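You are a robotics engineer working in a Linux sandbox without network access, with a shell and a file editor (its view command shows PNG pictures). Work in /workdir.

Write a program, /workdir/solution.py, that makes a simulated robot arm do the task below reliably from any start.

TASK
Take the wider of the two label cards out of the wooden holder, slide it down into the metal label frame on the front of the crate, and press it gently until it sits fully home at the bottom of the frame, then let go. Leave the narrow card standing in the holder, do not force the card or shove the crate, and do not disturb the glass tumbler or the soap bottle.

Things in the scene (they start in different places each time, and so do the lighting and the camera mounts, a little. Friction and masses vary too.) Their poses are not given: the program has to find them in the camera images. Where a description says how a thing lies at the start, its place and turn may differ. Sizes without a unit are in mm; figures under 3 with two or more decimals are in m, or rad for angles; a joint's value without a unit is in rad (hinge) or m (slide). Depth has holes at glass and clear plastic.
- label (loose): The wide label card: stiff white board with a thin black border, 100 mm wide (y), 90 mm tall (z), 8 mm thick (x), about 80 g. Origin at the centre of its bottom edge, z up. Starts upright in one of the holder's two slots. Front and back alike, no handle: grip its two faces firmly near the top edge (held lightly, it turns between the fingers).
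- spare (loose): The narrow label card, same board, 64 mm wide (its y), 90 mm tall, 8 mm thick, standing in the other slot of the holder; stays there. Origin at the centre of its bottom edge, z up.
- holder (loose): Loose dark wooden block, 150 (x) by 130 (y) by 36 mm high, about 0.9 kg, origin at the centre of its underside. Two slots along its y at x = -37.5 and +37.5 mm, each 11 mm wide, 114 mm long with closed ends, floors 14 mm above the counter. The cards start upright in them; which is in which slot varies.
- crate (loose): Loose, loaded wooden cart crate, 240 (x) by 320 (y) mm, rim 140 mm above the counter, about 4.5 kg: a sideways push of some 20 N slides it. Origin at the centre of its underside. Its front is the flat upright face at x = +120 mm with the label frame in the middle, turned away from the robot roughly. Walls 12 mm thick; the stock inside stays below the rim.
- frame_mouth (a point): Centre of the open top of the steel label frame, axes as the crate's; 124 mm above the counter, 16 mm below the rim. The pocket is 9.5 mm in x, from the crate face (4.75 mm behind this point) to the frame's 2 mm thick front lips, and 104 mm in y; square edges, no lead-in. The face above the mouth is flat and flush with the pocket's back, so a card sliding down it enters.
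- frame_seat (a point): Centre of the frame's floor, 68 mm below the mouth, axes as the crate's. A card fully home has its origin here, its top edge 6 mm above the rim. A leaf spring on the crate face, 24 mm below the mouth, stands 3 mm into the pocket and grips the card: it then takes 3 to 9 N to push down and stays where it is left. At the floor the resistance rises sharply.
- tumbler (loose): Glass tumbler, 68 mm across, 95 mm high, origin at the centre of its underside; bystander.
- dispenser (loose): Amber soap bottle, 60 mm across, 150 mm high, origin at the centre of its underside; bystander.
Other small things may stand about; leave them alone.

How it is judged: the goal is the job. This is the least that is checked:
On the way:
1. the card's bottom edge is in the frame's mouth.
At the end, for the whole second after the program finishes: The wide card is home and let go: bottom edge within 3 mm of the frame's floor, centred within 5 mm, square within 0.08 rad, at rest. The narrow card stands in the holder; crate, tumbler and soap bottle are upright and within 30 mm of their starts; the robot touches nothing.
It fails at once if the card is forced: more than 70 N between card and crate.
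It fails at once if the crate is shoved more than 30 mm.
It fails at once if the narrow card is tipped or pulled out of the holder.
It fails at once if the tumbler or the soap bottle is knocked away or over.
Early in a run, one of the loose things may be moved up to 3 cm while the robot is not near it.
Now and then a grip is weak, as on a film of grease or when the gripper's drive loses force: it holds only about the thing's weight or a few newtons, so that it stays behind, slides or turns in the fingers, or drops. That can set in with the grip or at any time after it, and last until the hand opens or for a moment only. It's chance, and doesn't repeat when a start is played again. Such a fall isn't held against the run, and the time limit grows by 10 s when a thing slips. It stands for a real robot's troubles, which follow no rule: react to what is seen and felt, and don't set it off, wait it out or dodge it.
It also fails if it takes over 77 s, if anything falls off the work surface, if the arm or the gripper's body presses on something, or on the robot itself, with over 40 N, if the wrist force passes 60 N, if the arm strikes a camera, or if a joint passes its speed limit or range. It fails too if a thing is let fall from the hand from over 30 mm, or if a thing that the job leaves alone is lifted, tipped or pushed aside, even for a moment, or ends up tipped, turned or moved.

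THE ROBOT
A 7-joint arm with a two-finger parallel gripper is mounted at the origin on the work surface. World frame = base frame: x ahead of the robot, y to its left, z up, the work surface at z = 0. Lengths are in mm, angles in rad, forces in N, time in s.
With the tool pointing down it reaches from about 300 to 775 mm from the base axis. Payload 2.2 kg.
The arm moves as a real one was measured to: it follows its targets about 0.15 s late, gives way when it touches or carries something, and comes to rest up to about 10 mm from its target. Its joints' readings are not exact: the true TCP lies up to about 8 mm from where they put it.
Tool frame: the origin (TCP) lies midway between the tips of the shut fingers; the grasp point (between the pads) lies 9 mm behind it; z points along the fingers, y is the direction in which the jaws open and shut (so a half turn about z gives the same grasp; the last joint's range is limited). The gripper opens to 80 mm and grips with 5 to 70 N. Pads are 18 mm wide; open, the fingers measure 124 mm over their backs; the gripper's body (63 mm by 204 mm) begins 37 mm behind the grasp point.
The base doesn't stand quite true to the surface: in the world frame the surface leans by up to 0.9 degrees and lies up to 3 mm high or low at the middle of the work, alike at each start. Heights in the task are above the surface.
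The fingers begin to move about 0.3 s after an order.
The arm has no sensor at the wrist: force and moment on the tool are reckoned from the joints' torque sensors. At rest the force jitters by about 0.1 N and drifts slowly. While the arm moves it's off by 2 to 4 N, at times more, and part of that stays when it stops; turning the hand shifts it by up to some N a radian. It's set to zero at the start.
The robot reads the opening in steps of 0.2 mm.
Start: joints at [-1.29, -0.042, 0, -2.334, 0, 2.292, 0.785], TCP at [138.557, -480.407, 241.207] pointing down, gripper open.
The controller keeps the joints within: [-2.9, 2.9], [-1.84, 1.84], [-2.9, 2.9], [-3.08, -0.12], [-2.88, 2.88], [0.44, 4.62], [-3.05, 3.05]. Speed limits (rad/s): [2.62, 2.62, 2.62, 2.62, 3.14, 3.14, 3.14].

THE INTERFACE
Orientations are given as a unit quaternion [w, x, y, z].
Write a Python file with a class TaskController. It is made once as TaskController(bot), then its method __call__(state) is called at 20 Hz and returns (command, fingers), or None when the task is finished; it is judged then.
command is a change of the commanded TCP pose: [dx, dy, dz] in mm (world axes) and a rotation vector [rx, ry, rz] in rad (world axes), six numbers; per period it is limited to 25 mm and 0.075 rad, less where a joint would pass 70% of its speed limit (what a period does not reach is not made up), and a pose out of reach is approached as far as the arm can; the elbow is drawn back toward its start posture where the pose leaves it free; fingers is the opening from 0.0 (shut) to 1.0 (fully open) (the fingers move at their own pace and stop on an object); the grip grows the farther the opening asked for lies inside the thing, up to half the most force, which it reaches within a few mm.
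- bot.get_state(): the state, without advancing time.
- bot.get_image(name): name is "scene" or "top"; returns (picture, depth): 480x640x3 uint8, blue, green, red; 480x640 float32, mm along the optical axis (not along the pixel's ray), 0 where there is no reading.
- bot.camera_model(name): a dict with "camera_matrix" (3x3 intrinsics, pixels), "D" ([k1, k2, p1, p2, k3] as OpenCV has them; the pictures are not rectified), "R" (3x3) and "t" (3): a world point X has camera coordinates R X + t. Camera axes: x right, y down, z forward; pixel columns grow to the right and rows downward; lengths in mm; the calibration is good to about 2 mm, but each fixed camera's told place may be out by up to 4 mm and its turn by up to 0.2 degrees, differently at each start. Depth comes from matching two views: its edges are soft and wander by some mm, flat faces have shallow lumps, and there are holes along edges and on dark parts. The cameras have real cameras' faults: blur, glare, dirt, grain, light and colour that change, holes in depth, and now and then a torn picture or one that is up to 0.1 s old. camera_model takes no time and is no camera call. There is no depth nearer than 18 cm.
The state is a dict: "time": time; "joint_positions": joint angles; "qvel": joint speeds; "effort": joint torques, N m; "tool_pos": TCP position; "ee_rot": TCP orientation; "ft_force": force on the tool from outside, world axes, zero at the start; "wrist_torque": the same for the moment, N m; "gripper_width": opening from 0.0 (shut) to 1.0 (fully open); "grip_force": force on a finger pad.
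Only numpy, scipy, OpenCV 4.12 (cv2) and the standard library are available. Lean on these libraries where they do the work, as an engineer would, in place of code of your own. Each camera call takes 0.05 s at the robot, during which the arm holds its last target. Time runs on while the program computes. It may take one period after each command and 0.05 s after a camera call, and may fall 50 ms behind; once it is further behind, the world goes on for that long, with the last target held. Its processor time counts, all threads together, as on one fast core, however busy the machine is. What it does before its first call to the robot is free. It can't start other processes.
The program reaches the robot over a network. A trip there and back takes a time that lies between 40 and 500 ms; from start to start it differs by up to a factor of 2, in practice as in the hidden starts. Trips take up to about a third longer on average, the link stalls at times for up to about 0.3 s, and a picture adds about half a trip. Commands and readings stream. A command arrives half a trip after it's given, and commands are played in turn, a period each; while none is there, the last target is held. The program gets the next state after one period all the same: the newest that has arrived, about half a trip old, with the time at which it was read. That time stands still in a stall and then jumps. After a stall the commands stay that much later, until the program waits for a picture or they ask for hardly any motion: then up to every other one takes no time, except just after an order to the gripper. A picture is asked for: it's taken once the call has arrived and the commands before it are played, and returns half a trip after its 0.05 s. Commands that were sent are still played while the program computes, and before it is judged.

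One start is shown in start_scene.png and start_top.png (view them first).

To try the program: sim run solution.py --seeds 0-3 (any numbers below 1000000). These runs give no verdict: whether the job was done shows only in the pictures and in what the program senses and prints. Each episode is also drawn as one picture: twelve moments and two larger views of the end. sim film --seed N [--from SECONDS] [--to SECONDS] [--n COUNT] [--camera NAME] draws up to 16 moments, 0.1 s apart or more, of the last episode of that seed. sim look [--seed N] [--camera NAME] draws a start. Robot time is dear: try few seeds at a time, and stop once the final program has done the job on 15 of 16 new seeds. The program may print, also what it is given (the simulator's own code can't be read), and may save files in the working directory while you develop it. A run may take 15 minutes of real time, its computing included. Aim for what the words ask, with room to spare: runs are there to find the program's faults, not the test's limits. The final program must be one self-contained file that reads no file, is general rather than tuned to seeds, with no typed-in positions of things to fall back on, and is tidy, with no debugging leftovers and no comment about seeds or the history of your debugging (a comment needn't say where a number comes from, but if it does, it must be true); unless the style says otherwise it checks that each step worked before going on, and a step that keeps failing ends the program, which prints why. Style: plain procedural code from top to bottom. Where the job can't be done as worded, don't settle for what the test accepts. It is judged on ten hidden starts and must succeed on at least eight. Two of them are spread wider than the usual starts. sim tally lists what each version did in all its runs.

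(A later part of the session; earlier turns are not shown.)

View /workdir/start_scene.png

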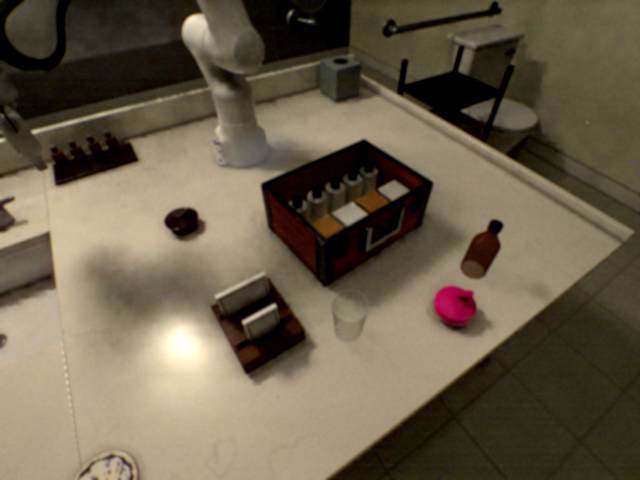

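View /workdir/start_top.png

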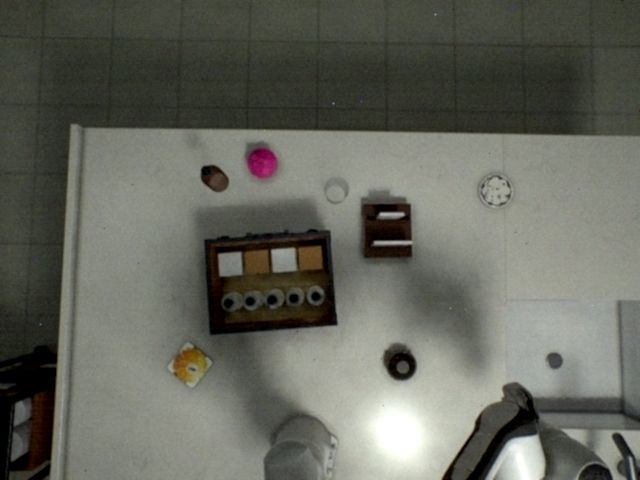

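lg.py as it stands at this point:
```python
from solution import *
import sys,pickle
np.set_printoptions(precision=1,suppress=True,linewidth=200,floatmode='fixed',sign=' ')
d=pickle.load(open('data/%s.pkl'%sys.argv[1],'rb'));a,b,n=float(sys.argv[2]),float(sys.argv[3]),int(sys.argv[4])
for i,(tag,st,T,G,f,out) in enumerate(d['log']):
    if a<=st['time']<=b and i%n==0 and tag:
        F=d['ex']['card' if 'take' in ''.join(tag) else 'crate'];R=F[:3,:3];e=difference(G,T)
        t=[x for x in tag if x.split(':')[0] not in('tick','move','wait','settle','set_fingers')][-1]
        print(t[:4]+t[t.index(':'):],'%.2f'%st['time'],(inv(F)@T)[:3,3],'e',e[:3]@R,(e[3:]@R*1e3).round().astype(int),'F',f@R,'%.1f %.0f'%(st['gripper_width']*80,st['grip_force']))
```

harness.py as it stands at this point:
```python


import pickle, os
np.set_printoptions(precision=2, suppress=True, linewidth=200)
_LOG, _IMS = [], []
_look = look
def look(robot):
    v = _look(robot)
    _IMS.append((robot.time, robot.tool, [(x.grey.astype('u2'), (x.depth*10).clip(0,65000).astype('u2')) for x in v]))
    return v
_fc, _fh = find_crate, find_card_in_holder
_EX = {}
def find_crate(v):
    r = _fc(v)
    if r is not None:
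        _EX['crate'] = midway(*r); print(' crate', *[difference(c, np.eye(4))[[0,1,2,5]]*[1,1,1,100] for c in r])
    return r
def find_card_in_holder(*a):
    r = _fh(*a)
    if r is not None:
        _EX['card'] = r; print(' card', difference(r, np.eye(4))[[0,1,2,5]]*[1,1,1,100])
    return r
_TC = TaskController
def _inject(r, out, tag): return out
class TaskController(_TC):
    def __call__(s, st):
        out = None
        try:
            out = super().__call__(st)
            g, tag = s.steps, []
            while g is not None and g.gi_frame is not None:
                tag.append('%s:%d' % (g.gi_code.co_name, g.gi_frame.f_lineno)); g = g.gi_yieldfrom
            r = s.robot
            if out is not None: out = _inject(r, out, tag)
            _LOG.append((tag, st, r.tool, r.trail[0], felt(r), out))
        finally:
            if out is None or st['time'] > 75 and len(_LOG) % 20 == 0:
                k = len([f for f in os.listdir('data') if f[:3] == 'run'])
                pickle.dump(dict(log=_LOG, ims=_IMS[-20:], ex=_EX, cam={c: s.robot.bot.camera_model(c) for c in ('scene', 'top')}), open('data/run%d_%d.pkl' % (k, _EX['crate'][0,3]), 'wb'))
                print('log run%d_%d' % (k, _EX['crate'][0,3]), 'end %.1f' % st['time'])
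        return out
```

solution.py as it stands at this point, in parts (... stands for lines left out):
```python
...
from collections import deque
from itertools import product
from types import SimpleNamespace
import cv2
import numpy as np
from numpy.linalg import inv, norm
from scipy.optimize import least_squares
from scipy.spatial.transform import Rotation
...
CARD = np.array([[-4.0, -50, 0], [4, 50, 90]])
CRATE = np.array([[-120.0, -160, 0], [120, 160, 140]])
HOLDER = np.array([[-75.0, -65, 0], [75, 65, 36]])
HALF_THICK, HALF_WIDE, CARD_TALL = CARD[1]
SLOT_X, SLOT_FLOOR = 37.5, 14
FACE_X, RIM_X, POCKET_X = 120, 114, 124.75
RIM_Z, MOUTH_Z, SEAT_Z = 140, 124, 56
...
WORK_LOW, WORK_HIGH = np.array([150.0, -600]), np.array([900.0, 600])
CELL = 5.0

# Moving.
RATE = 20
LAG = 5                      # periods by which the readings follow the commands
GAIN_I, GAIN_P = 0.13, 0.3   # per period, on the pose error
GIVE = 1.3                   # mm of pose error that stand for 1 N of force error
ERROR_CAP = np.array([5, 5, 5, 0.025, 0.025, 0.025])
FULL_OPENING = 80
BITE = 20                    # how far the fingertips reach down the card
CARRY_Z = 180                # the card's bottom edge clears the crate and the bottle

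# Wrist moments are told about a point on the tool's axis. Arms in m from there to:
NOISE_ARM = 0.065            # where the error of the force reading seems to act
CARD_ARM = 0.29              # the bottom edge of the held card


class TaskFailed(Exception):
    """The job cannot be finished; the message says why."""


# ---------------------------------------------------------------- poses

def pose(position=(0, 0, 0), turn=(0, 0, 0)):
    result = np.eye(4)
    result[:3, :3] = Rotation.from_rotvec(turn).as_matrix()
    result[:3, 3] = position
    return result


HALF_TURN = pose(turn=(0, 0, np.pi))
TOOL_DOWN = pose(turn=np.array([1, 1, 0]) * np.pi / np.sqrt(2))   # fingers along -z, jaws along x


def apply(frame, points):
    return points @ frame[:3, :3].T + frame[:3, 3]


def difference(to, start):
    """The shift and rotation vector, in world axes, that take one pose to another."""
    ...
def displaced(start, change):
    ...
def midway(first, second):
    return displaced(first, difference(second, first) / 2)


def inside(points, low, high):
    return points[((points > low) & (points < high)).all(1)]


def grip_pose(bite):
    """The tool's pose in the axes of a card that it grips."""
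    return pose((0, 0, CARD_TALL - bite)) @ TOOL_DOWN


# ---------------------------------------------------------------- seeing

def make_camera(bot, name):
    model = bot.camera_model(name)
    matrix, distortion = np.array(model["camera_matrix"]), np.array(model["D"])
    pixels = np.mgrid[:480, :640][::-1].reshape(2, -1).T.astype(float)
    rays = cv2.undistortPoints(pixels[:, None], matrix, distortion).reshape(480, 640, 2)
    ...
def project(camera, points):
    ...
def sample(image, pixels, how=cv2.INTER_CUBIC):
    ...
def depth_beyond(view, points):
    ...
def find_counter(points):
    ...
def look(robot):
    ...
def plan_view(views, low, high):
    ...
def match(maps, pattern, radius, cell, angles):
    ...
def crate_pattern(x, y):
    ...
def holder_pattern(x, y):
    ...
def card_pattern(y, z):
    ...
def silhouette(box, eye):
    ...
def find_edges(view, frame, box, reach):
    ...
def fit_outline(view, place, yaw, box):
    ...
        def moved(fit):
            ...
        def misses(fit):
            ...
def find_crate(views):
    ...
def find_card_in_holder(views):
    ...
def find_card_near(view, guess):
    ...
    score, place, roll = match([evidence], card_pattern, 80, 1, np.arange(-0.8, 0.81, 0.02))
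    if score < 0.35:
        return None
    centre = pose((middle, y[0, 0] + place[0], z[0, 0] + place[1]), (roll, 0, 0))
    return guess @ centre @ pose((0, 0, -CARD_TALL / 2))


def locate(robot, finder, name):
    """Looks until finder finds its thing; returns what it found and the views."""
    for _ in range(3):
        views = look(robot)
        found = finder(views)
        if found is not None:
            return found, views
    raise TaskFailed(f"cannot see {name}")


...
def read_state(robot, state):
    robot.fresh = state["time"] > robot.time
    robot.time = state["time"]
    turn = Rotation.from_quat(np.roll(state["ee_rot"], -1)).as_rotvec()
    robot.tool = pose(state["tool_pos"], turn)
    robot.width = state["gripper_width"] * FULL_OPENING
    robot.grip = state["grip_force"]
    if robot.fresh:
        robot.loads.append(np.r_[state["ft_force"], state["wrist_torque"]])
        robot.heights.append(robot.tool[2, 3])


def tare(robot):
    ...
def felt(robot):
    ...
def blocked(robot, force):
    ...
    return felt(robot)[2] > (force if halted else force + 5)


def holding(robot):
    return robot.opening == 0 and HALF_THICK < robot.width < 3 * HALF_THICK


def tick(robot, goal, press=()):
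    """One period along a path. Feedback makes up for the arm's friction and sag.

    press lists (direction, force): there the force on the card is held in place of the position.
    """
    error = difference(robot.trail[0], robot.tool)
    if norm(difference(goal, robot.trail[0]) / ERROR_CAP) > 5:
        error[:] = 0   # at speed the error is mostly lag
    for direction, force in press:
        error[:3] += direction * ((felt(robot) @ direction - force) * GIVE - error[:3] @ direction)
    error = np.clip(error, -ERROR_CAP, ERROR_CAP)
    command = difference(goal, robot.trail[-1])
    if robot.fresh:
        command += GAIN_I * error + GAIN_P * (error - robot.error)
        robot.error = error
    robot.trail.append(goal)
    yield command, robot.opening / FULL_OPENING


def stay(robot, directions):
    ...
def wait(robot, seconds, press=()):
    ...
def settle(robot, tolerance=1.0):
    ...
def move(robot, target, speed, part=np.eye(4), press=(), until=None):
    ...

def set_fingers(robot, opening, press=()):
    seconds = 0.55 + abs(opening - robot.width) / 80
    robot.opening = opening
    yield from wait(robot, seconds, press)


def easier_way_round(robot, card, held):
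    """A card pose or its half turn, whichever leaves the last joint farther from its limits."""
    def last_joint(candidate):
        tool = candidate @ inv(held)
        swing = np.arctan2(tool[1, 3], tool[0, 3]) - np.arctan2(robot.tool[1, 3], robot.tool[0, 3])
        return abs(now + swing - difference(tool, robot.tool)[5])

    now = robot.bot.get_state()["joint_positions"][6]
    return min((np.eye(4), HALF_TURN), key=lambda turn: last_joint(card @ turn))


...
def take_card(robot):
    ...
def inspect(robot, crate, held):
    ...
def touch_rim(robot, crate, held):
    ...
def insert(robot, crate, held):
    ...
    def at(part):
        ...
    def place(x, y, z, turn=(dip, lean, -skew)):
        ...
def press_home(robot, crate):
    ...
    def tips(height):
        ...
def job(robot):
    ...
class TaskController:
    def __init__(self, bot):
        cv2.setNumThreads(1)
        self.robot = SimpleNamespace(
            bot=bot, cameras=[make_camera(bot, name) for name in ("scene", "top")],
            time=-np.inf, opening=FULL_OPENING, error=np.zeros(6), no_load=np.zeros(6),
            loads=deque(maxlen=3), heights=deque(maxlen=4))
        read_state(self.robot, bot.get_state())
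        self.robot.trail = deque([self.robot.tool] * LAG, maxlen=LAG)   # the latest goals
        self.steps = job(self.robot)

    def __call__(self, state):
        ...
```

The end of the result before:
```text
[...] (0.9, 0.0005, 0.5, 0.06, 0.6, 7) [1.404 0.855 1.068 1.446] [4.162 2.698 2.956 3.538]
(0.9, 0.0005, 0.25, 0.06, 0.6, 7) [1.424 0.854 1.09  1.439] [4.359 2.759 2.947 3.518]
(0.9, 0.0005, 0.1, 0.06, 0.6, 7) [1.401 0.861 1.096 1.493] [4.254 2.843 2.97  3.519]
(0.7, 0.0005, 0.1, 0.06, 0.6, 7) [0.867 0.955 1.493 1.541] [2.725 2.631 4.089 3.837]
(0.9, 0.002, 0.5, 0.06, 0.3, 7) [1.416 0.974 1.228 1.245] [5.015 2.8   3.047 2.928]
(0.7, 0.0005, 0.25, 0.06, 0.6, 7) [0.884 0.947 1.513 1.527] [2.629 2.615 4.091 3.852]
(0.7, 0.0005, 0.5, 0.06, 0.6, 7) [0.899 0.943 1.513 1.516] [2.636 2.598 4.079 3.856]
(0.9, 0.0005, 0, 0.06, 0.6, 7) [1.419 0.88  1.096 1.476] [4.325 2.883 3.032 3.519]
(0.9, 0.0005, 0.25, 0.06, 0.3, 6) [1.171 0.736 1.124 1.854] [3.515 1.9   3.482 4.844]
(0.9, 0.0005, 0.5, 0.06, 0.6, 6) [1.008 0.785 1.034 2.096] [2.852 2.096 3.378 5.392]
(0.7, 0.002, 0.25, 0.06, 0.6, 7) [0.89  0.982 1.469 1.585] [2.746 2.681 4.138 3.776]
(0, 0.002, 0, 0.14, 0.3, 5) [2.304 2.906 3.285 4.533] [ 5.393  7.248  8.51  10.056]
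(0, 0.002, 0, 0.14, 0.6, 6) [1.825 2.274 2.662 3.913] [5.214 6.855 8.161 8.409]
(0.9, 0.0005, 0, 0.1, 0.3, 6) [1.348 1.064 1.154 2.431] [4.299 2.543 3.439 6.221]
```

```bash
cd /workdir; python3 - <<'E'
s=open('solution.py').read()
def rep(a,b):
    global s
    assert s.count(a)==1,a
    s=s.replace(a,b)
rep(s[s.index("# Moving.\n"):s.index("# Wrist moments")],'''# Moving.
RATE = 20
LAG = 6                       # periods by which the readings follow the commands
GAIN_I, GAIN_P = 0.09, 0.35   # per period, on the pose error
GIVE = 1.5                    # mm of pose error that stand for 1 N of force error
ERROR_CAP = np.array([5, 5, 5, 0.025, 0.025, 0.025])
FULL_OPENING = 80
REACH = 70                    # from the fingertips to the bottom edge of a well gripped card
CARRY_Z = 180                 # the card's bottom edge clears the crate and the bottle

# The arm: modified DH parameters (a, d, quarter turns of alpha), then rough figures in SI units
# for its stiffness and friction, estimated from logged moves.
LINKS = [(0, 333, 0), (0, 0, -1), (0, 316, 1), (82.5, 0, 1), (-82.5, 384, -1), (0, 0, 1), (88, 0, 1)]
TOOL_STIFFNESS = np.diag([750, 750, 750, 9, 9, 9])
JOINT_STIFFNESS = np.diag([40, 42, 50, 40, 40, 50, 10])
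JOINT_FRICTION = np.array([0.8, 1.45, 0.7, 0.75, 0.7, 1.55, 0.25])
TO_SI = np.array([0.001, 0.001, 0.001, 1, 1, 1])

''')
rep(s[s.index("def grip_pose"):s.index("# ---------------------------------------------------------------- seeing")],"")
rep("jaws along x\n","jaws along x\nWELL_HELD = inv(pose((0, 0, REACH)) @ TOOL_DOWN)                  # the card in tool axes\n")
rep("    robot.grip = state","    robot.joints = np.array(state[\"joint_positions\"])\n    robot.joint_speeds = np.array(state[\"qvel\"])\n    robot.grip = state")
rep('''def tick(robot''','''def jacobian(robot):
    """The tool's motion per turn of each joint, in SI units."""
    frame, columns = np.eye(4), []
    for (a, d, twist), angle in zip(LINKS, robot.joints):
        frame = frame @ pose((a, 0, 0), (twist * np.pi / 2, 0, 0)) @ pose((0, 0, d), (0, 0, angle))
        axis = frame[:3, 2]
        columns.append(np.r_[np.cross(axis, robot.tool[:3, 3] - frame[:3, 3]), axis] * TO_SI)
    return np.array(columns).T


def friction_lead(robot, step):
    """The extra command that takes up the friction of the joints which a step reverses."""
    jac = jacobian(robot)
    drift = robot.joint_speeds / RATE   # only the elbow's own motion is kept from this
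    turns = drift + np.linalg.pinv(jac) @ (step * TO_SI - jac @ drift)
    before, robot.drag = robot.drag, np.clip(robot.drag + turns / 0.0008, -1, 1)
    stiffness = jac.T @ TOOL_STIFFNESS @ jac + JOINT_STIFFNESS
    return jac @ np.linalg.solve(stiffness, JOINT_FRICTION * (robot.drag - before)) / TO_SI


def tick(robot''')
rep("    robot.joints = np.array(state[\"joint_positions\"])\n    robot.joint_speeds = np.array(state[\"qvel\"])\n","    robot.joints.append(np.array(state[\"joint_positions\"]))\n")
rep("zip(LINKS, robot.joints)","zip(LINKS, robot.joints[-1])")
rep("robot.joint_speeds / RATE","robot.joints[-1] - robot.joints[0]")
rep("Feedback makes up for the arm's friction and sag.","Feedback makes up for the arm's sag.")
rep('''    command = difference(goal, robot.trail[-1])
    if robot.fresh:
        command += GAIN_I * error + GAIN_P * (error - robot.error)
        robot.error = error
''','''    step = difference(goal, robot.trail[-1])
    trim = GAIN_I * error * robot.fresh
    command = step + trim + GAIN_P * (error - robot.error) + friction_lead(robot, step + trim / 4)
    robot.error = error
''')
rep('''def locate(robot''','''def find_card_at_frame(views, crate):
    """The rough pose of a card that stands in the frame or on the rim above it, or None."""
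    points = apply(inv(crate), np.vstack([view.points for view in views]))
    card = inside(points, (RIM_X - 10, -60, RIM_Z + 15), (POCKET_X + 12, 60, RIM_Z + CARD_TALL + 5))
    if len(card) < 60:
        return None
    return crate @ pose((np.median(card[:, 0]), 0, np.percentile(card[:, 2], 95) - CARD_TALL))


def find_standing_card(views, crate):
    card = find_card_in_holder(views)
    return card if card is not None else find_card_at_frame(views, crate)


def locate(robot''')
rep(s[s.index("def easier_way_round"):s.index("class TaskController")],'''def easier_way_round(robot, target, part):
    """No turn or a half turn of target, whichever leaves the last joint farther from its limits."""
    def last_joint(turn):
        tool = target @ turn @ inv(part)
        swing = np.arctan2(tool[1, 3], tool[0, 3]) - np.arctan2(robot.tool[1, 3], robot.tool[0, 3])
        return abs(robot.joints[-1][6] + swing - difference(tool, robot.tool)[5])

    return min((np.eye(4), HALF_TURN), key=last_joint)


def position_in(frame, robot, part=np.eye(4)):
    return (inv(frame) @ robot.tool @ part)[:3, 3]


def slack(frame):
    """A press that gives way to any level force."""
    return [(frame[:3, 0], 0), (frame[:3, 1], 0)]


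def draw_up(robot, frame):
    """Draws the card out of whatever guides it, giving way sideways, and on to carrying height."""
    up = frame[:3, 2]
    yield from move(robot, pose(32 * up) @ robot.trail[-1], 30, press=slack(frame))
    stay(robot, frame[:3, :2].T)
    rise = CARRY_Z + REACH - robot.trail[-1][2, 3]
    yield from move(robot, pose(rise * up) @ robot.trail[-1], 160)


# ---------------------------------------------------------------- the steps of the job

def take_card(robot, crate):
    """Grips the wide card where it stands and lifts it."""
    robot.opening = 44
    # The card is looked for again from above, in case the holder has been moved meanwhile.
    for height, speed, tolerance in ((120, 250, 6), (35, 120, 3)):
        card, _ = locate(robot, lambda views: find_standing_card(views, crate),
                         "the wide card standing where it can be gripped")
        card = card @ easier_way_round(robot, card, WELL_HELD)
        yield from move(robot, card @ pose((0, 0, height)), speed, WELL_HELD)
        yield from settle(robot, tolerance)
    tare(robot)
    if (yield from move(robot, card, 30, WELL_HELD, until=lambda: blocked(robot, 4))):
        # Stopped low down, the hand's body has met the crate's rim; a shallow grip will do for now.
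        require(position_in(card, robot, WELL_HELD)[2] < 15, "the fingers landed on something")
        yield from move(robot, pose((0, 0, 1.5)) @ robot.trail[-1], 10)
    yield from settle(robot, 1.5)
    tare(robot)
    yield from set_fingers(robot, 0, slack(card))
    require(holding(robot), "the fingers missed the card")
    if robot.grip < FIRM_GRIP:
        yield from set_fingers(robot, 44)
        raise StepFailed("the grip is weak")
    yield from draw_up(robot, card)
    require(holding(robot), "the card slipped out of the fingers")


def inspect_card(robot, crate):
    """Shows the card to the scene camera above the frame.

    Returns the crate's pose as it is now, the card's pose in tool axes, and whether the card sits
    askew in the fingers. Measuring the card against the crate cancels the arm's and camera's errors.
    """
    held = WELL_HELD @ easier_way_round(robot, crate, WELL_HELD)
    eye = apply(inv(crate), robot.cameras[0].pose[:3, 3])
    bearing = np.arctan2(eye[1], eye[0] - RIM_X)
    yaw = bearing - np.clip(bearing, -0.8, 0.8)   # never edge-on
    yield from move(robot, crate @ pose((RIM_X, 0, CARRY_Z), (0, 0, yaw)), 220, held)
    yield from settle(robot, 3)
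    require(holding(robot), "the card fell on the way")
    crates, views = locate(robot, find_crate, "the crate")
    crate = midway(*crates)
    expected = crates[0] @ inv(crate) @ robot.tool @ held
    card = find_card_near(views[0], expected)
    require(card is not None, "the card cannot be seen in the hand")
    offset = inv(expected) @ card
    middle = np.array([0, 0, CARD_TALL / 2])
    shift = apply(offset, middle) - middle
    askew = abs(difference(offset, np.eye(4))[3]) > 0.09 or abs(shift[1]) > 16
    return crate, held @ (offset if askew else pose(shift)), askew


def stand_on_rim(robot, crate, held):
    """Lowers the card onto the rim, which gives its height. Returns whether the grip proved good."""
    yield from move(robot, crate @ pose((RIM_X, 0, RIM_Z + 9)), 60, held)
    yield from settle(robot, 2)
    tare(robot)
    touched = yield from move(robot, crate @ pose((RIM_X, 0, RIM_Z - 16)), 10, held,
                              until=lambda: blocked(robot, 2.5))
    require(holding(robot), "the card fell at the rim")
    reach = position_in(crate, robot)[2] - RIM_Z
    return touched and abs(reach - REACH) < 7 and robot.grip > FIRM_GRIP


def regrip(robot, crate, held):
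    """Takes a fresh, square grip on the card while it stands on the rim between the fingers."""
    y = position_in(crate, robot, held)[1]
    square = WELL_HELD @ easier_way_round(robot, crate, WELL_HELD)
    square[1, 3] = held[1, 3]   # the offset across the jaws is the arm's error, and stays
    yield from set_fingers(robot, 18)
    yield from move(robot, crate @ pose((RIM_X, y, RIM_Z)), 25, square)
    yield from settle(robot, 1.5)
    yield from set_fingers(robot, 0)
    require(holding(robot), "the card was lost while gripping it anew")
    return square


def insert_card(robot, crate, held):
    """Feels the card's way from the rim into the pocket and slides it in past the spring."""
    corner = held @ pose((0, -HALF_WIDE, 0))
    out, across = crate[:3, 0], crate[:3, 1]
    on_face, in_angle = [(out, 1.8)], [(out, 1.5), (across, 1.6)]
    # The card dips one corner and leans out, so that its bottom edge is what meets the face.
    # A slight twist brings the corner that is about to enter nearest to the face.
    first_in, second_in = (0.14, 0.03, -0.012), (0.14, 0.03, 0.012)

    def corner_to(position, turn, speed, press=(), until=None):
        return move(robot, crate @ pose(position, turn), speed, corner, press, until)

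    # Over the rim's edge and back against the face, with the corner well inside the mouth's width.
    y = 8 - HALF_WIDE
    yield from corner_to((RIM_X + 3, y, RIM_Z + 12), first_in, 25)
    yield from corner_to((POCKET_X + 9, y, RIM_Z + 8), first_in, 30)
    yield from corner_to((POCKET_X + 9, y, MOUTH_Z + 8), first_in, 25)
    yield from settle(robot, 2)
    tare(robot)
    found = yield from corner_to((POCKET_X - 15, y, MOUTH_Z + 8), first_in, 9,
                                 until=lambda: felt(robot) @ out > 0.8)
    require(found, "the card did not meet the crate's face")
    yield from wait(robot, 0.3, on_face)
    x = position_in(crate, robot, corner)[0]

    # The corner goes down into the mouth, then sideways to the pocket's wall.
    caught = yield from corner_to((x, y, MOUTH_Z - 7), first_in, 12, on_face, lambda: blocked(robot, 4))
    require(not caught, "the card's first corner caught on the frame")
    yield from wait(robot, 0.3, on_face)
    found = yield from corner_to((x, y - 24, MOUTH_Z - 7), first_in, 8, on_face,
                                 lambda: felt(robot) @ across > 1.2 + 0.5 * abs(felt(robot) @ out))
    require(found, "the card did not meet the pocket's wall")
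    y = position_in(crate, robot, corner)[1]

    # Down along that wall until the other corner is in too.
    yield from corner_to((x, y, MOUTH_Z - 7), second_in, 8, in_angle)
    yield from wait(robot, 0.3, in_angle)
    yield from corner_to((x, y + 2, MOUTH_Z - 22), second_in, 10, in_angle, lambda: blocked(robot, 6))
    yield from wait(robot, 0.3, in_angle)
    x, y, z = position_in(crate, robot, held)
    require(z < MOUTH_Z - 10, "the card's second corner caught on the frame")

    # Square up, and push on until the fingertips are near the rim.
    depth = RIM_Z + 14 - REACH
    for height, speed in ((MOUTH_Z - 19, 12), (depth, 20)):
        if (yield from move(robot, crate @ pose((x, y, height)), speed, held, slack(crate),
                            lambda: blocked(robot, 15))):
            break
    yield from wait(robot, 0.4, slack(crate))
    stay(robot, np.eye(3))
    require(holding(robot), "the card slipped out of the fingers at the frame")
    require(position_in(crate, robot, held)[2] < depth + 12, "the card jammed in the pocket")


def press_home(robot, crate):
    """Lets go, presses the card down with the shut fingers and checks its height over the rim."""
    x, y, _ = position_in(crate, robot)
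    facing = easier_way_round(robot, crate, inv(TOOL_DOWN)) @ TOOL_DOWN

    def tips_to(height, speed, force=np.inf):
        return move(robot, crate @ pose((x, y, height)) @ facing, speed,
                    until=lambda: blocked(robot, force))

    # Just open, the inner finger is over the rim, and takes its height.
    yield from set_fingers(robot, 16)
    tare(robot)
    yield from tips_to(RIM_Z - 20, 12, 4)
    rim = position_in(crate, robot)[2]
    home = rim + SEAT_Z + CARD_TALL - RIM_Z
    robot.opening = 36
    yield from tips_to(rim + 10, 25)
    yield from tips_to(rim + 70, 100)
    yield from set_fingers(robot, 0)
    tare(robot)
    for force in (12, 18, 25):
        yield from tips_to(home + 8, 30, force)
        yield from tips_to(home - 30, 10, force)
        proud = position_in(crate, robot)[2] - home
        if proud < 2:
            break
    yield from tips_to(rim + 90, 120)
    yield from wait(robot, 0.4)
    if not -5 < proud < 2:
        raise TaskFailed(f"the press ended {proud:.1f} mm from where the card's top should be")
    print(f"The card is home: its top edge is {proud + home - rim:.1f} mm above the rim.")


def job(robot):
    crates, _ = locate(robot, find_crate, "the crate")
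    crate = midway(*crates)
    for _ in range(4):
        try:
            new_grip = not holding(robot)
            if new_grip:
                yield from take_card(robot, crate)
            crate, held, askew = yield from inspect_card(robot, crate)
            firm = yield from stand_on_rim(robot, crate, held)
            if askew or not firm or not new_grip:
                held = yield from regrip(robot, crate, held)
            held = held @ pose((0, 0, RIM_Z - position_in(crate, robot, held)[2]))
            yield from insert_card(robot, crate, held)
            break
        except StepFailed as failure:
            print(f"Backing off at {robot.time:.0f} s: {failure}.")
            yield from draw_up(robot, crate)
            yield from settle(robot, 5)
    else:
        raise TaskFailed("the card did not get into the frame in four tries")
    yield from press_home(robot, crate)


''')
rep('''the message says why."""

''','''the message says why."""


class StepFailed(Exception):
    """A step did not work, but can be tried again."""


def require(condition, otherwise):
    if not condition:
        raise StepFailed(otherwise)

''')
rep("FULL_OPENING = 80\n","FULL_OPENING = 80\nFIRM_GRIP = 20\n")
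rep("loads=deque(maxlen=3),","drag=np.zeros(7), joints=deque(maxlen=2), loads=deque(maxlen=3),")
open('solution.py','w').write(s)
h=open('harness.py').read()
h=h.replace("_TC = Task",'''_fn, _pi = find_card_near, position_in
def find_card_near(v, g):
    r = _fn(v, g)
    if r is not None: print(' seen', difference(inv(g) @ r, np.eye(4))[:4])
    return r
_P = []
def position_in(f, r, *a):
    import sys
    p = _pi(f, r, *a); _P.append('%s@%.0f%s' % (sys._getframe(1).f_code.co_name[:5], r.time, ('(%.1f %.1f %.1f)' % tuple(p)))); return p
_TC = Task''').replace("                print('log run","                print(*_P)\n                print('log run")
open('harness.py','w').write(h)
E
cat solution.py harness.py > dev.py; sim run dev.py --seeds 0-1; python3 lg.py $(basename data/run*_469.pkl .pkl) 4 43 4
```

```text
seed 0: stopped at 77.00 s: out of time (77.0 s, 2.48 s of it while the program computed)
  peaks (forces smoothed over 0.04 s; joint_speed as a share of its limit): {'wrist_N': 5.86, 'joint_speed': 0.26}
  printed:
     crate [554.    56.24   3.97 -28.19] [559.17  59.28  -0.45 -28.3 ]
     card [ 619.11 -252.99   13.46  271.76]
     card [ 621.67 -249.41   13.4   271.2 ]
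     crate [553.57  56.38   3.91 -28.37] [559.48  59.47  -0.43 -28.36]
     seen [ -3.84 -16.2   -4.96   0.04]
    Backing off at 28 s: the card did not meet the pocket's wall.
     crate [553.67  56.25   3.93 -28.36] [559.68  59.25  -0.41 -28.4 ]
     seen [-3.53 -9.39 -2.68 -0.12]
    Backing off at 47 s: the card did not meet the pocket's wall.
     crate [553.66  56.49   3.91 -28.24] [559.52  59.35  -0.42 -28.28]
     seen [-5.28 -1.49 -2.78 -0.1 ]
    Backing off at 65 s: the card did not meet the pocket's wall.
     crate [553.98  56.11   3.94 -28.25] [559.59  59.26  -0.41 -28.37]
     seen [-5.42 -1.39 -3.68 -0.12]
    stand@17(117.7 18.6 212.2) regri@17(113.7 -0.7 138.0) job@20(114.0 -1.3 140.2) inser@24(123.5 -42.5 132.0) stand@36(116.3 0.2 213.9) regri@36(113.0 -0.4 140.6) job@39(114.2 -0.7 139.8) inser@42(124.9 -40.8 132.2) stand@54(118.5 -5.4 212.3) regri@54(113.3 0.5 139.7) job@57(114.3 -0.5 139.9) inser@60(128.5 -41.2 132.7) stand@72(118.5 -6.5 212.8) regri@72(113.1 1.1 139.5) job@75(114.6 1.8 139.7)
    log run2_556 end 76.0
seed 1: ran (52.75 s, 1.64 s of it while the program computed)
  peaks (forces smoothed over 0.04 s; joint_speed as a share of its limit): {'wrist_N': 17.22, 'joint_speed': 0.3}
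  printed:
     crate [471.65 239.    -0.87  41.  ] [468.08 248.89  -2.38  41.32]
     card [ 631.74 -297.87    7.25   75.39]
     card [ 633.82 -297.3     7.29   75.56]
    Backing off at 10 s: the grip is weak.
     card [ 636.35 -292.73    7.25   74.17]
     card [ 637.32 -293.84    7.2    74.  ]
     crate [471.32 238.88  -0.84  41.26] [468.55 248.76  -2.4   40.9 ]
     seen [-8.06  9.1   0.01 -0.02]
    The card is home: its top edge is 5.9 mm above the rim.
    stand@28(123.2 -9.5 209.2) job@28(115.2 0.5 139.2) inser@34(117.9 -41.4 132.4) inser@38(118.0 -59.2 117.5) inser@41(117.6 -7.1 109.4) inser@43(120.5 -5.6 80.4) press@43(128.2 -15.7 149.7) press@45(128.4 -14.2 146.2) press@50(128.2 -13.5 152.1)
    log run1_469 end 51.2
seed 0 drawn, picture: /workdir/pics/film_13_0.png
seed 1 drawn, picture: /workdir/pics/film_13_1.png
2 run
take:484 4.05 [ -9.3   6.0 188.3] e [-0.8 -3.9  2.0] [-10  11  -1] F [-0.2 -0.2 -0.6] 43.9 0
take:483 5.19 [-10.1  -1.7 189.4] e [ 3.2  2.5  0.6] [ 0  0  2] F [-0.5 -0.2  0.0] 43.9 0
take:483 5.39 [-10.0  -1.1 188.4] e [ 3.2  1.8  0.4] [-2 -2  1] F [-0.4 -0.4  1.3] 43.9 0
take:483 5.60 [ -8.3   3.3 165.3] e [ 2.0 -2.8 -0.1] [-10 -17  -6] F [-0.1 -0.4  0.3] 43.9 0
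take:483 5.80 [ -9.9   2.3 125.7] e [ 4.5 -2.3  4.2] [-15 -15  -2] F [-0.2  0.0 -1.3] 43.9 0
take:484 5.99 [-10.0   0.9 101.1] e [ 5.1 -1.1  5.2] [-15  -9   0] F [-0.3 -0.4 -1.4] 43.9 0
take:484 6.19 [ -4.3  -1.4 104.0] e [-0.6  1.2  1.1] [-1  1 -1] F [-0.2 -0.1 -0.8] 43.9 0
take:486 6.40 [ -3.9  -2.7 108.5] e [-1.0  2.5 -3.4] [ 6  1 -1] F [ 0.1 -0.2  1.0] 43.9 0
take:486 6.59 [ -7.4   0.2 101.9] e [ 2.5 -0.4 -1.4] [-6 -3  1] F [-0.4  0.2  0.3] 43.9 0
take:486 6.80 [-5.8  1.1 94.8] e [ 0.9 -1.3 -0.4] [-7 -2  0] F [-0.3 -0.0  0.4] 43.9 0
take:486 6.99 [-5.0  0.5 90.5] e [ 0.1 -0.7 -2.2] [-3 -1  0] F [-0.5 -0.1  1.1] 43.9 0
take:486 7.20 [-5.9  0.2 83.9] e [ 1.0 -0.4 -1.7] [-3 -1  0] F [-0.1  0.0  0.5] 43.9 0
take:490 7.40 [-5.4  0.4 77.0] e [ 0.5 -0.6 -0.9] [-2  0  0] F [-0.2 -0.0  0.7] 43.9 0
take:490 7.60 [-5.1  0.4 71.9] e [ 0.2 -0.6 -1.8] [-1  0  0] F [-0.2 -0.0  0.2] 43.9 0
take:490 7.79 [-5.1 -0.5 72.1] e [ 0.2  0.3 -2.0] [ 1  1  0] F [-0.3 -0.1  1.1] 43.9 0
take:490 8.00 [-4.9 -0.5 71.9] e [-0.0  0.3 -1.8] [ 1  1  0] F [-0.4 -0.1  1.4] 43.9 0
take:492 8.20 [-4.9 -0.1 70.7] e [ 0.0 -0.1 -0.7] [-1  0  0] F [-0.0 -0.0 -0.1] 43.9 0
take:492 8.40 [-5.0 -0.1 70.5] e [ 0.1 -0.1 -0.4] [-1  0  0] F [ 0.0  0.0 -0.1] 43.9 0
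take:492 8.60 [-4.9 -0.2 70.5] e [-0.0  0.0 -0.4] [ 0  0  0] F [ 0.1 -0.1 -0.2] 41.8 0
take:492 8.79 [-4.8 -0.2 70.4] e [-0.1  0.0 -0.4] [ 0  0  0] F [ 0.1 -0.0 -0.2] 24.2 0
take:492 9.00 [-6.4 -0.9 70.4] e [ 1.5  0.7 -0.3] [ 1 -2  1] F [-0.3  0.0 -1.6] 7.6 34
take:492 9.20 [-5.5 -0.5 70.2] e [ 0.6  0.3 -0.1] [ 0  0  0] F [ 0.0  0.1 -0.9] 7.8 17
take:495 9.40 [-5.3 -0.4 70.2] e [ 0.0  0.0 -0.1] [ 0  0  0] F [-0.2  0.3 -0.2] 7.8 16
take:495 9.60 [-5.3 -0.4 70.1] e [ 0.0  0.0 -0.1] [ 0  0  0] F [-0.3  0.5  0.7] 7.8 16
take:495 9.80 [-4.9 -0.4 70.2] e [-0.4 -0.0 -0.1] [ 0  1  0] F [ 0.2 -0.0 -0.3] 18.5 0
take:495 10.00 [-4.9 -0.4 70.1] e [-0.4  0.0 -0.1] [ 0  1 -1] F [ 0.3  0.2 -0.8] 38.2 0
take:495 10.20 [-5.2 -0.5 70.1] e [-0.1  0.1 -0.0] [ 0  0  0] F [ 0.2  0.2 -0.5] 43.9 0
draw:467 10.39 [ -66.0 -561.8   84.0] e [-0.2  0.0 -0.0] [ 0  1  0] F [ 0.2  0.2 -0.6] 43.9 0
draw:467 10.60 [ -65.1 -562.5   85.9] e [-1.1  0.7  1.2] [ 3  2 -1] F [-0.0  0.6 -1.9] 43.9 0
draw:467 10.78 [ -64.6 -562.9   91.7] e [-1.6  1.1  1.5] [ 5  3  0] F [-0.0  0.3 -0.9] 43.9 0
draw:467 10.99 [ -64.7 -562.4   98.8] e [-1.5  0.7  0.5] [ 3  1  0] F [-0.1  0.5 -1.5] 43.9 0
draw:467 11.19 [ -64.8 -562.2  104.2] e [-1.4  0.5  1.2] [ 1  0  0] F [ 0.1  0.4 -1.2] 43.9 0
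draw:470 11.39 [ -64.6 -562.0  109.7] e [-0.1 -0.1  1.7] [ 1  0  0] F [-0.1  0.4 -1.2] 43.9 0
draw:470 11.60 [ -64.5 -562.0  116.9] e [-0.1 -0.1  0.3] [ 1  0  0] F [ 0.0  0.6 -2.4] 43.9 0
draw:470 11.80 [ -63.0 -564.5  140.3] e [-1.7  2.5  2.3] [ 4  2  1] F [ 0.2  0.6 -2.9] 43.9 0
draw:470 11.99 [ -61.1 -566.5  187.1] e [-3.5  4.4 -0.7] [ 4  7  2] F [ 0.0  0.9 -2.2] 43.9 0
draw:470 12.19 [ -62.6 -564.9  234.1] e [-2.1  2.8 -3.8] [ 5  4  1] F [-0.0  0.3 -0.3] 43.9 0
job::656 12.40 [ -63.8 -563.3  259.4] e [-0.8  1.3 -3.9] [ 3  1  1] F [ 0.1  0.6 -0.1] 43.9 0
take:483 13.62 [ -4.8   0.5 241.2] e [ 0.9 -1.7  1.6] [-9 -5  1] F [ 0.2 -0.0  0.8] 43.9 0
take:484 13.82 [ -1.7   3.9 202.0] e [ 1.2 -2.8 -3.7] [-15  -9  -7] F [ 0.2  0.5 -2.7] 43.9 0
take:484 14.03 [   0.6    1.5  175.2] e [-0.6 -0.1 14.8] [-11  -8  -9] F [ 0.2  0.5 -2.7] 43.9 0
take:484 14.22 [  1.0  -2.7 188.8] e [-0.9  4.2  1.2] [ 9  0 -6] F [ 0.0  0.6 -1.2] 43.9 0
take:483 15.36 [   0.2    0.1  190.2] e [-0.2  1.4 -0.2] [ 6  1 -5] F [ 0.2  0.3 -1.1] 43.9 0
take:483 15.53 [ -1.0   3.3 183.4] e [ 1.0 -2.0 -3.4] [-5 -3 -5] F [ 0.2  0.5 -0.6] 43.9 0
take:483 15.77 [ -1.3   5.0 146.5] e [ 1.3 -4.2  1.0] [-12  -6  -1] F [ 0.3  0.4 -2.3] 43.9 0
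take:484 15.96 [ -0.3   4.4 115.0] e [ 0.3 -4.2 -0.0] [-11  -8   0] F [ 0.3  0.2 -1.6] 43.9 0
take:484 16.17 [ -0.3   2.1 101.7] e [ 0.3 -2.1  3.3] [-3 -5  1] F [ 0.2  0.4 -1.2] 43.9 0
take:486 16.35 [  0.9  -2.1 106.4] e [-0.9  2.1 -1.4] [ 7 -1  2] F [ 0.1  0.2 -0.2] 43.9 0
take:486 16.56 [  1.0  -2.2 106.5] e [-1.0  2.2 -3.0] [ 7  1  3] F [ 0.1  0.1 -0.2] 43.9 0
take:486 16.77 [ -0.9   1.6 100.0] e [ 0.9 -1.6 -2.6] [-5 -3  4] F [ 0.0  0.3 -0.5] 43.9 0
take:486 16.96 [-1.0  1.9 93.5] e [ 1.0 -1.9 -2.2] [-6 -3  4] F [ 0.1 -0.0 -0.1] 43.9 0
take:486 17.17 [-0.6  1.1 86.9] e [ 0.6 -1.1 -1.7] [-2 -1  3] F [-0.1 -0.4  0.9] 43.9 0
take:486 17.36 [-0.5  1.1 81.2] e [ 0.5 -1.1 -2.0] [-1 -1  2] F [-0.0  0.4 -0.9] 43.9 0
take:490 17.52 [-0.4  0.8 76.5] e [ 0.4 -0.8 -3.4] [-1 -1  2] F [ 0.0  0.2 -0.2] 43.9 0
take:490 17.76 [ 0.1 -0.1 70.5] e [-0.1  0.1 -0.5] [-1  0  1] F [-0.1 -0.0 -0.6] 43.9 0
take:492 17.96 [ 0.4 -0.9 70.7] e [-0.4  0.9 -0.7] [ 1  0  1] F [-0.0 -0.1  0.4] 43.9 0
take:492 18.16 [ 0.4 -0.9 70.7] e [-0.4  0.9 -0.7] [ 1  0  1] F [ 0.1 -0.1  0.6] 43.9 0
take:492 18.37 [ 0.4 -0.9 70.7] e [-0.4  0.9 -0.7] [ 1  0  1] F [ 0.0 -0.1  0.8] 32.5 0
take:492 18.57 [ 0.3 -0.9 70.6] e [-0.3  0.9 -0.6] [ 0  0  0] F [-0.2 -0.1  0.8] 12.8 0
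take:492 18.77 [-1.0 -1.5 70.4] e [ 1.0  1.5 -0.4] [ 1 -1  1] F [ 0.1  0.4  0.5] 7.6 34
draw:467 18.96 [-1.1 -1.5 70.4] e [-0.0 -0.0 -0.4] [ 1  0  0] F [ 0.4  0.3  0.8] 7.6 34
draw:467 19.17 [-0.9 -2.0 71.0] e [-0.2  0.5  0.6] [ 2  0  0] F [ 0.1  0.0 -0.1] 7.6 34
draw:467 19.37 [-0.6 -2.8 75.6] e [-0.5  1.3  2.0] [ 5  1  0] F [ 0.0  0.5 -1.4] 7.6 34
draw:467 19.56 [-0.6 -2.7 82.8] e [-0.5  1.1  0.9] [ 3  1  1] F [ 0.1  0.3 -0.7] 7.6 34
draw:467 19.77 [-0.7 -2.4 89.2] e [-0.4  0.9  0.6] [ 1  0  1] F [ 0.3  0.5 -1.6] 7.6 34
draw:470 19.96 [-0.7 -2.4 94.0] e [ 0.0 -0.0  1.9] [ 1  0  1] F [ 0.2  0.2 -0.9] 7.6 34
draw:470 20.16 [ -0.8  -2.4 100.3] e [ 0.0  0.0  1.7] [ 1  0  1] F [ 0.1  0.3 -1.3] 7.6 34
draw:470 20.36 [ -0.2  -3.8 116.0] e [-0.5  1.4  3.8] [ 3  1  1] F [ 0.2  0.2 -2.6] 7.6 34
draw:470 20.57 [  1.5  -7.3 162.0] e [-2.3  4.9 -1.3] [ 6  5  2] F [ 0.1  0.4 -0.9] 7.6 34
draw:470 20.76 [  0.8  -6.2 209.6] e [-1.5  3.8 -3.3] [ 6  4  2] F [ 0.2  0.4 -0.1] 7.6 34
insp:511 20.96 [ -60.3 -563.6  255.7] e [-1.0  1.5 -3.7] [ 2  3  2] F [-0.1  0.2  0.8] 7.6 34
insp:511 21.17 [ -59.4 -559.4  256.4] e [-1.2 -0.5  0.4] [-4 -1 -2] F [-0.3  0.5 -1.1] 7.6 34
insp:511 21.36 [ -49.5 -543.4  250.0] e [-5.8  0.6  6.6] [-14  -4   9] F [ 0.1 -0.1 -1.2] 7.6 34
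insp:511 21.56 [ -35.8 -512.6  252.2] e [-9.7  1.2  4.0] [-23   1  22] F [-0.1 -0.1 -0.2] 7.6 34
insp:511 21.76 [ -20.9 -468.1  252.4] e [-11.2  -0.3   3.2] [-30   0  33] F [-0.4 -0.1 -0.5] 7.6 34
insp:511 21.97 [  -3.4 -411.4  251.5] e [-12.5  -4.9   3.5] [-34  -3  31] F [-0.3 -0.2 -1.5] 7.6 34
insp:511 22.17 [  14.0 -350.7  251.1] e [-11.7  -7.5   3.2] [-36  -4  36] F [-0.5 -0.5 -1.1] 7.6 34
insp:511 22.37 [  31.5 -286.9  250.6] e [-10.0  -9.6   3.0] [-37  -6  38] F [-0.1 -0.9  0.2] 7.6 34
insp:511 22.57 [  48.6 -223.4  250.1] e [ -7.8 -10.9   2.8] [-37  -7  39] F [-0.2 -1.1 -0.1] 7.6 34
insp:511 22.76 [  63.6 -165.1  250.2] e [-4.0 -8.9  1.9] [-37  -9  47] F [ 0.1 -0.9  0.3] 7.6 34
insp:511 22.96 [  78.3 -110.8  250.1] e [-1.3 -7.9  1.4] [-36  -9  44] F [ 0.0 -1.3 -0.1] 7.6 34
insp:511 23.17 [ 93.2 -62.1 248.5] e [-1.4 -8.7  2.3] [-32 -12  31] F [ 0.1 -1.4 -0.6] 7.6 34
insp:511 23.37 [104.6 -26.2 248.0] e [-1.0 -6.9  2.4] [-27 -15  25] F [ 0.3 -1.3 -0.2] 7.6 34
insp:512 23.57 [112.4  -3.5 247.3] e [-1.2 -5.1  2.8] [-26 -18  20] F [ 0.3 -1.5 -0.4] 7.6 34
insp:512 23.77 [ 116.3    0.8  247.0] e [-2.3 -0.5  3.0] [-25 -19  14] F [ 0.5 -1.5 -0.5] 7.6 34
insp:512 23.97 [116.9  -1.9 248.2] e [-2.9  2.1  1.8] [-16 -15   3] F [ 0.1 -1.8 -0.7] 7.6 34
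insp:512 24.17 [ 116.0    1.1  249.1] e [-2.1 -0.9  0.9] [-6 -9 -4] F [ 0.6 -1.3  0.5] 7.6 34
stan:528 25.50 [114.9  -1.9 249.3] e [-0.9  2.1  0.7] [ 9 -3 -3] F [ 0.1 -1.5 -0.7] 7.6 34
stan:528 25.70 [114.4  -2.9 247.5] e [ 0.0  2.4  0.8] [11 -4 -7] F [-0.1 -1.5 -0.3] 7.6 34
stan:528 25.89 [114.5  -5.8 241.9] e [ 1.7  2.9  0.1] [13 -5 13] F [ 0.5 -1.6 -0.5] 7.6 34
stan:528 26.10 [116.8  -9.2 232.0] e [ 1.7  3.4  1.4] [10 -4 20] F [ 0.4 -1.8 -1.2] 7.6 34
stan:528 26.30 [118.7  -9.4 223.3] e [ 1.9  1.0  1.8] [ 6 -4 25] F [ 0.7 -1.2 -0.3] 7.6 34
stan:529 26.49 [119.8 -10.7 218.6] e [ 2.1  0.9  1.2] [ 3 -4 27] F [ 0.8 -1.8 -1.3] 7.6 34
stan:529 26.69 [121.1 -11.8 218.6] e [ 1.0  1.8  0.4] [-4  0  5] F [ 0.9 -1.3  0.5] 7.6 34
stan:531 26.80 [121.7 -11.0 219.2] e [ 0.3  1.0 -0.2] [-5  2 -3] F [-0.0  0.1  0.1] 7.6 34
stan:531 27.10 [122.4  -9.7 219.2] e [-0.3 -0.3 -0.7] [-2  3 -6] F [-0.1 -0.2 -0.8] 7.6 34
stan:531 27.30 [122.2 -10.6 218.5] e [-0.2  0.6 -2.0] [ 0  1 -4] F [-0.2 -0.5 -1.6] 7.6 34
stan:531 27.49 [121.8 -11.2 216.2] e [ 0.3  1.2 -1.7] [-2 -3 -1] F [-0.1 -0.4 -1.2] 7.6 34
stan:531 27.70 [121.7 -10.4 213.0] e [ 0.4  0.4 -0.5] [-3 -6  0] F [-0.1  0.1 -0.1] 7.6 34
stan:531 27.89 [122.3  -9.7 210.9] e [-0.2 -0.3 -0.4] [-2 -4 -1] F [-0.3 -0.3 -0.8] 7.6 34
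stan:531 28.10 [122.7  -9.7 209.7] e [-0.6 -0.3 -1.2] [-1 -1  0] F [-0.7 -0.2  1.4] 7.6 34
stan:531 28.30 [123.1  -9.6 209.4] e [-1.0 -0.4 -2.9] [ 0  0  0] F [-0.5  0.0  2.3] 7.6 35
inse:565 28.50 [123.3  -9.3 209.0] e [-0.1 -0.2  0.3] [ 0  2  0] F [-1.3 -0.1  5.6] 7.6 35
inse:565 28.70 [123.6  -9.9 209.5] e [ 0.9 -0.2  4.4] [ 27   9   0] F [-1.3 -1.2  2.4] 7.6 35
inse:566 28.89 [123.9 -12.9 211.8] e [ 2.1  1.8  8.2] [ 37  10   0] F [-0.2 -1.0 -0.9] 7.6 35
inse:566 29.10 [126.0 -15.6 218.3] e [ 1.7  3.5  7.6] [ 35   7   2] F [-0.2 -1.6 -1.3] 7.6 35
inse:566 29.30 [129.8 -15.3 225.2] e [ 3.9  3.1 -0.8] [ 1 -1  2] F [ 0.5 -1.5  0.5] 7.6 35
inse:567 29.50 [135.9 -11.2 223.7] e [ 3.9 -1.0 -0.7] [-9 -3 -1] F [ 0.3 -1.2  1.2] 7.6 35
inse:567 29.70 [143.3  -9.9 220.7] e [ 1.1 -2.3 -0.1] [-12  -2  -2] F [ 0.1 -1.3  0.1] 7.6 35
inse:567 29.90 [144.8  -7.7 215.8] e [-0.5 -4.4 -0.1] [-14  -5  -5] F [ 0.1 -1.6 -0.6] 7.6 35
inse:568 30.09 [145.4  -8.6 212.5] e [-1.0 -3.5 -1.8] [-13  -5  -3] F [ 0.5 -1.2  0.8] 7.6 35
inse:568 30.29 [145.9 -10.8 208.2] e [-1.6 -1.4 -2.3] [-10  -4   0] F [ 0.3 -1.6  0.0] 7.6 35
inse:568 30.50 [145.7 -11.4 204.1] e [-1.3 -0.7  1.8] [-7 -2  1] F [-0.2 -1.7  0.1] 7.6 35
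inse:568 30.70 [146.2 -11.0 204.0] e [-1.8 -1.2  1.8] [-3  1 -1] F [-0.1 -1.7 -0.1] 7.6 35
inse:568 30.89 [146.5 -11.6 204.6] e [-2.2 -0.6  1.3] [-3  3  0] F [-0.0 -1.6 -0.2] 7.6 35
inse:568 31.10 [146.8 -13.1 205.7] e [-2.4  1.0  0.1] [-1  4  2] F [ 0.0 -1.6 -0.4] 7.6 35
inse:568 31.30 [146.5 -13.4 205.8] e [-2.1  1.2  0.0] [-1  4  2] F [ 0.2 -1.4 -0.1] 7.6 35
inse:568 31.49 [145.9 -13.3 205.6] e [-1.5  1.2  0.3] [-1  3  2] F [ 0.3 -1.4 -0.2] 7.6 35
inse:570 31.70 [145.5 -12.7 205.6] e [-1.1  0.6  0.2] [-1  3  1] F [ 0.0 -0.2 -0.1] 7.6 35
inse:570 31.90 [145.2 -12.1 205.8] e [-1.7 -0.1  0.0] [-1  3  0] F [ 0.1 -0.3 -0.3] 7.6 35
inse:570 32.10 [142.9 -12.0 205.3] e [-1.2 -0.2  0.6] [ 0 -1  0] F [-0.0 -0.2 -0.4] 7.6 35
inse:570 32.29 [140.4 -12.4 205.5] e [-0.6  0.3  0.4] [ 1 -3  0] F [-0.0  0.1  0.3] 7.6 35
inse:570 32.50 [137.8 -13.2 206.0] e [ 0.2  1.1 -0.2] [ 2 -6  1] F [ 0.1 -0.0  0.6] 7.6 35
inse:570 32.69 [135.9 -13.3 206.2] e [ 0.3  1.2 -0.3] [ 3 -6  1] F [ 0.2  0.2  0.7] 7.6 35
inse:570 32.90 [134.4 -13.2 205.8] e [ 0.0  1.0  0.1] [ 4 -4  0] F [ 0.0  0.2  0.4] 7.6 35
inse:570 33.09 [133.0 -12.9 205.6] e [-0.4  0.7  0.3] [ 3 -2 -1] F [ 0.1  0.1  0.2] 7.6 35
inse:570 33.29 [131.3 -12.4 205.8] e [-0.5  0.2  0.1] [-1 -1 -1] F [ 0.1  0.2  0.6] 7.6 35
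inse:570 33.48 [129.5 -12.4 206.0] e [-0.5  0.2 -0.1] [ 0 -1 -1] F [ 0.1 -0.2 -0.2] 7.6 35
inse:573 33.70 [128.7 -11.3 206.2] e [ 0.2 -0.3 -0.0] [ 1  4 -2] F [ 1.0 -0.5 -0.4] 7.6 35
inse:573 33.90 [128.1 -11.4 206.2] e [ 0.8 -0.2 -0.1] [ 2  7 -1] F [ 1.9 -0.1 -0.6] 7.6 35
inse:577 34.10 [127.6 -11.3 206.3] e [ 0.3 -0.2 -0.1] [ 2  8 -2] F [ 2.5  0.0 -1.1] 7.6 35
inse:577 34.30 [127.6 -11.4 206.2] e [ 0.3 -0.2 -1.9] [ 2  8 -2] F [ 2.6  0.5 -0.0] 7.6 35
inse:577 34.49 [127.5 -11.6 205.5] e [ 0.6 -0.2 -3.5] [ 2  7 -1] F [ 3.0  0.6  0.8] 7.6 35
inse:577 34.69 [127.5 -12.2 202.6] e [ 0.6  0.4 -2.9] [ 2  5 -1] F [ 3.1  0.3  1.2] 7.6 35
inse:577 34.89 [127.7 -12.5 198.3] e [ 0.5  0.6 -1.0] [ 2  3  0] F [ 2.8  0.1  0.8] 7.6 35
inse:577 35.09 [127.9 -12.4 195.3] e [ 0.4  0.4 -0.3] [ 2  2  0] F [ 2.9  0.4  2.0] 7.6 35
inse:579 35.30 [128.0 -12.4 193.4] e [ 0.4  0.3 -0.8] [ 2  1  0] F [ 2.8  0.3  1.9] 7.6 35
inse:579 35.50 [128.1 -12.3 191.2] e [ 0.3  0.2 -0.4] [ 1  0  0] F [ 2.8  0.3  1.5] 7.6 35
inse:580 35.70 [128.6 -12.4 190.0] e [-0.5  0.2  0.9] [ 1  0  0] F [ 1.9  0.1  1.2] 7.6 35
inse:580 35.90 [129.5 -12.9 189.0] e [-1.3 -0.4  1.8] [ 0 -1  2] F [ 0.5  0.3  0.8] 7.6 35
inse:580 36.10 [129.5 -15.8 188.8] e [-1.4  0.8  2.1] [-4 -4  6] F [ 1.0  0.0 -0.3] 7.6 35
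inse:580 36.29 [129.5 -16.4 189.8] e [-1.3 -0.2  1.0] [-4 -7  4] F [ 1.3 -0.1  0.2] 7.6 35
inse:580 36.49 [129.5 -16.3 189.9] e [-1.3 -1.8  1.0] [-4 -6  2] F [ 1.0 -0.3 -0.3] 7.6 35
inse:580 36.69 [129.7 -17.5 190.8] e [-1.5 -2.3  0.1] [-4 -5  1] F [ 0.2  0.2  0.3] 7.6 35
inse:580 36.90 [129.4 -21.5 191.1] e [-1.1  0.1 -0.3] [-1 -4  1] F [ 0.9  0.4  0.3] 7.6 35
inse:580 37.10 [128.7 -22.4 191.3] e [-0.5 -0.6 -0.5] [ 0 -4 -2] F [ 1.9  0.7  0.4] 7.6 35
inse:580 37.30 [128.6 -22.4 191.3] e [-0.3 -2.2 -0.5] [ 0 -4 -3] F [ 2.0  0.6 -0.2] 7.6 35
inse:580 37.50 [128.6 -24.2 191.3] e [-0.3 -1.9 -0.5] [ 1 -3 -3] F [ 1.7  0.7  0.2] 7.6 35
inse:580 37.68 [128.7 -28.2 191.3] e [-0.3  0.4 -0.4] [ 2 -3 -2] F [ 1.6  0.4 -0.4] 7.6 35
inse:580 37.90 [128.7 -29.0 191.4] e [-0.3 -0.3 -0.5] [-1 -2 -1] F [ 1.5  1.1  0.3] 7.6 35
inse:580 38.10 [128.7 -29.2 191.4] e [-0.3 -1.7 -0.5] [-2 -2 -1] F [ 1.4  1.5  0.8] 7.6 35
inse:586 38.30 [128.8 -29.8 191.4] e [-0.0  0.3 -0.0] [-3 -2  0] F [ 1.1  2.7  1.5] 7.6 35
inse:587 38.50 [128.7 -30.3 191.6] e [-0.4  0.9 -0.4] [-5 -2  7] F [ 1.2  3.3  0.9] 7.6 35
inse:587 38.70 [128.0 -29.7 191.5] e [-0.4  0.6 -0.6] [-5  3  9] F [ 1.1  2.2  2.1] 7.6 35
inse:588 38.89 [127.6 -29.2 191.3] e [ 0.1 -0.2 -0.5] [-4  9  3] F [ 1.2  1.1  1.6] 7.6 35
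inse:588 38.92 [127.6 -29.1 191.3] e [ 0.1 -0.2 -1.4] [-3 10  3] F [ 1.3  0.9  1.5] 7.6 35
inse:588 39.30 [127.2 -28.9 190.3] e [ 0.6 -0.1 -2.4] [-3  9  2] F [ 2.5  1.0  2.0] 7.6 35
inse:588 39.49 [127.2 -28.9 189.3] e [ 0.6  0.3 -3.4] [-3  9  3] F [ 2.7  1.5  2.2] 7.6 35
inse:588 39.69 [127.2 -28.5 186.9] e [ 0.5  0.1 -3.0] [-3  8  2] F [ 2.7  1.6  2.4] 7.6 35
inse:588 39.85 [127.3 -27.9 184.0] e [ 0.4 -0.1 -2.2] [-2  6  1] F [ 2.9  1.3  1.6] 7.6 35
inse:588 40.09 [127.4 -27.1 180.0] e [ 0.3 -0.7 -0.1] [ 2  5 -4] F [ 3.0  1.7  2.0] 7.6 35
inse:589 40.29 [127.4 -26.7 178.0] e [ 0.2 -0.7 -0.1] [ 3  4 -5] F [ 3.0  1.6  2.1] 7.6 35
inse:589 40.50 [127.6 -26.5 176.8] e [ 0.0 -0.6 -0.9] [ 3  4 -5] F [ 2.6  1.8  3.1] 7.6 35
inse:596 40.70 [128.2 -26.2 175.9] e [-0.5 -0.1  0.0] [ 2  3 -4] F [ 1.6  2.0  3.3] 7.6 35
inse:596 40.88 [129.5 -25.9 174.6] e [-1.9  0.3  1.2] [-10  -1  -4] F [-0.2  1.7  3.4] 7.6 35
inse:596 41.09 [129.5 -25.0 174.3] e [-2.3  0.9  1.3] [-26  -9  -2] F [ 0.7  0.3  1.8] 7.6 35
inse:596 41.30 [129.7 -23.0 173.8] e [-2.8  0.5  1.6] [-23 -15  -3] F [ 0.9  0.0  2.1] 7.6 35
inse:596 41.46 [130.1 -21.4 173.3] e [-3.6  0.4  1.8] [-21 -19  -2] F [ 0.3  0.6  2.8] 7.6 35
inse:596 41.69 [130.0 -19.2 173.1] e [-3.9 -0.3  1.7] [ -8 -18  -1] F [-0.3  1.0  1.4] 7.6 35
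inse:596 41.90 [129.6 -17.4 173.1] e [-3.8 -0.6  1.4] [ -2 -12  -1] F [-0.5  1.2  0.7] 7.6 35
inse:596 42.09 [129.2 -15.6 173.2] e [-3.5 -1.5 -0.9] [11 -5  0] F [-0.4  1.2  0.6] 7.6 35
inse:596 42.29 [128.8 -14.4 171.7] e [-3.2 -2.7 -3.5] [ 21   2   1] F [-0.3  1.7  2.6] 7.6 35
inse:596 42.50 [128.4 -14.8 169.3] e [-2.7 -2.4 -5.0] [ 21   6   1] F [ 0.3  1.4  1.7] 7.6 35
inse:596 42.70 [128.0 -14.8 165.5] e [-2.3 -2.3 -5.2] [ 21  10   1] F [ 1.0  1.1  0.8] 7.6 35
inse:599 42.89 [128.1 -14.7 159.6] e [-2.4 -2.4 -3.3] [ 17   8   3] F [ 1.3  1.1  1.0] 7.6 35
```

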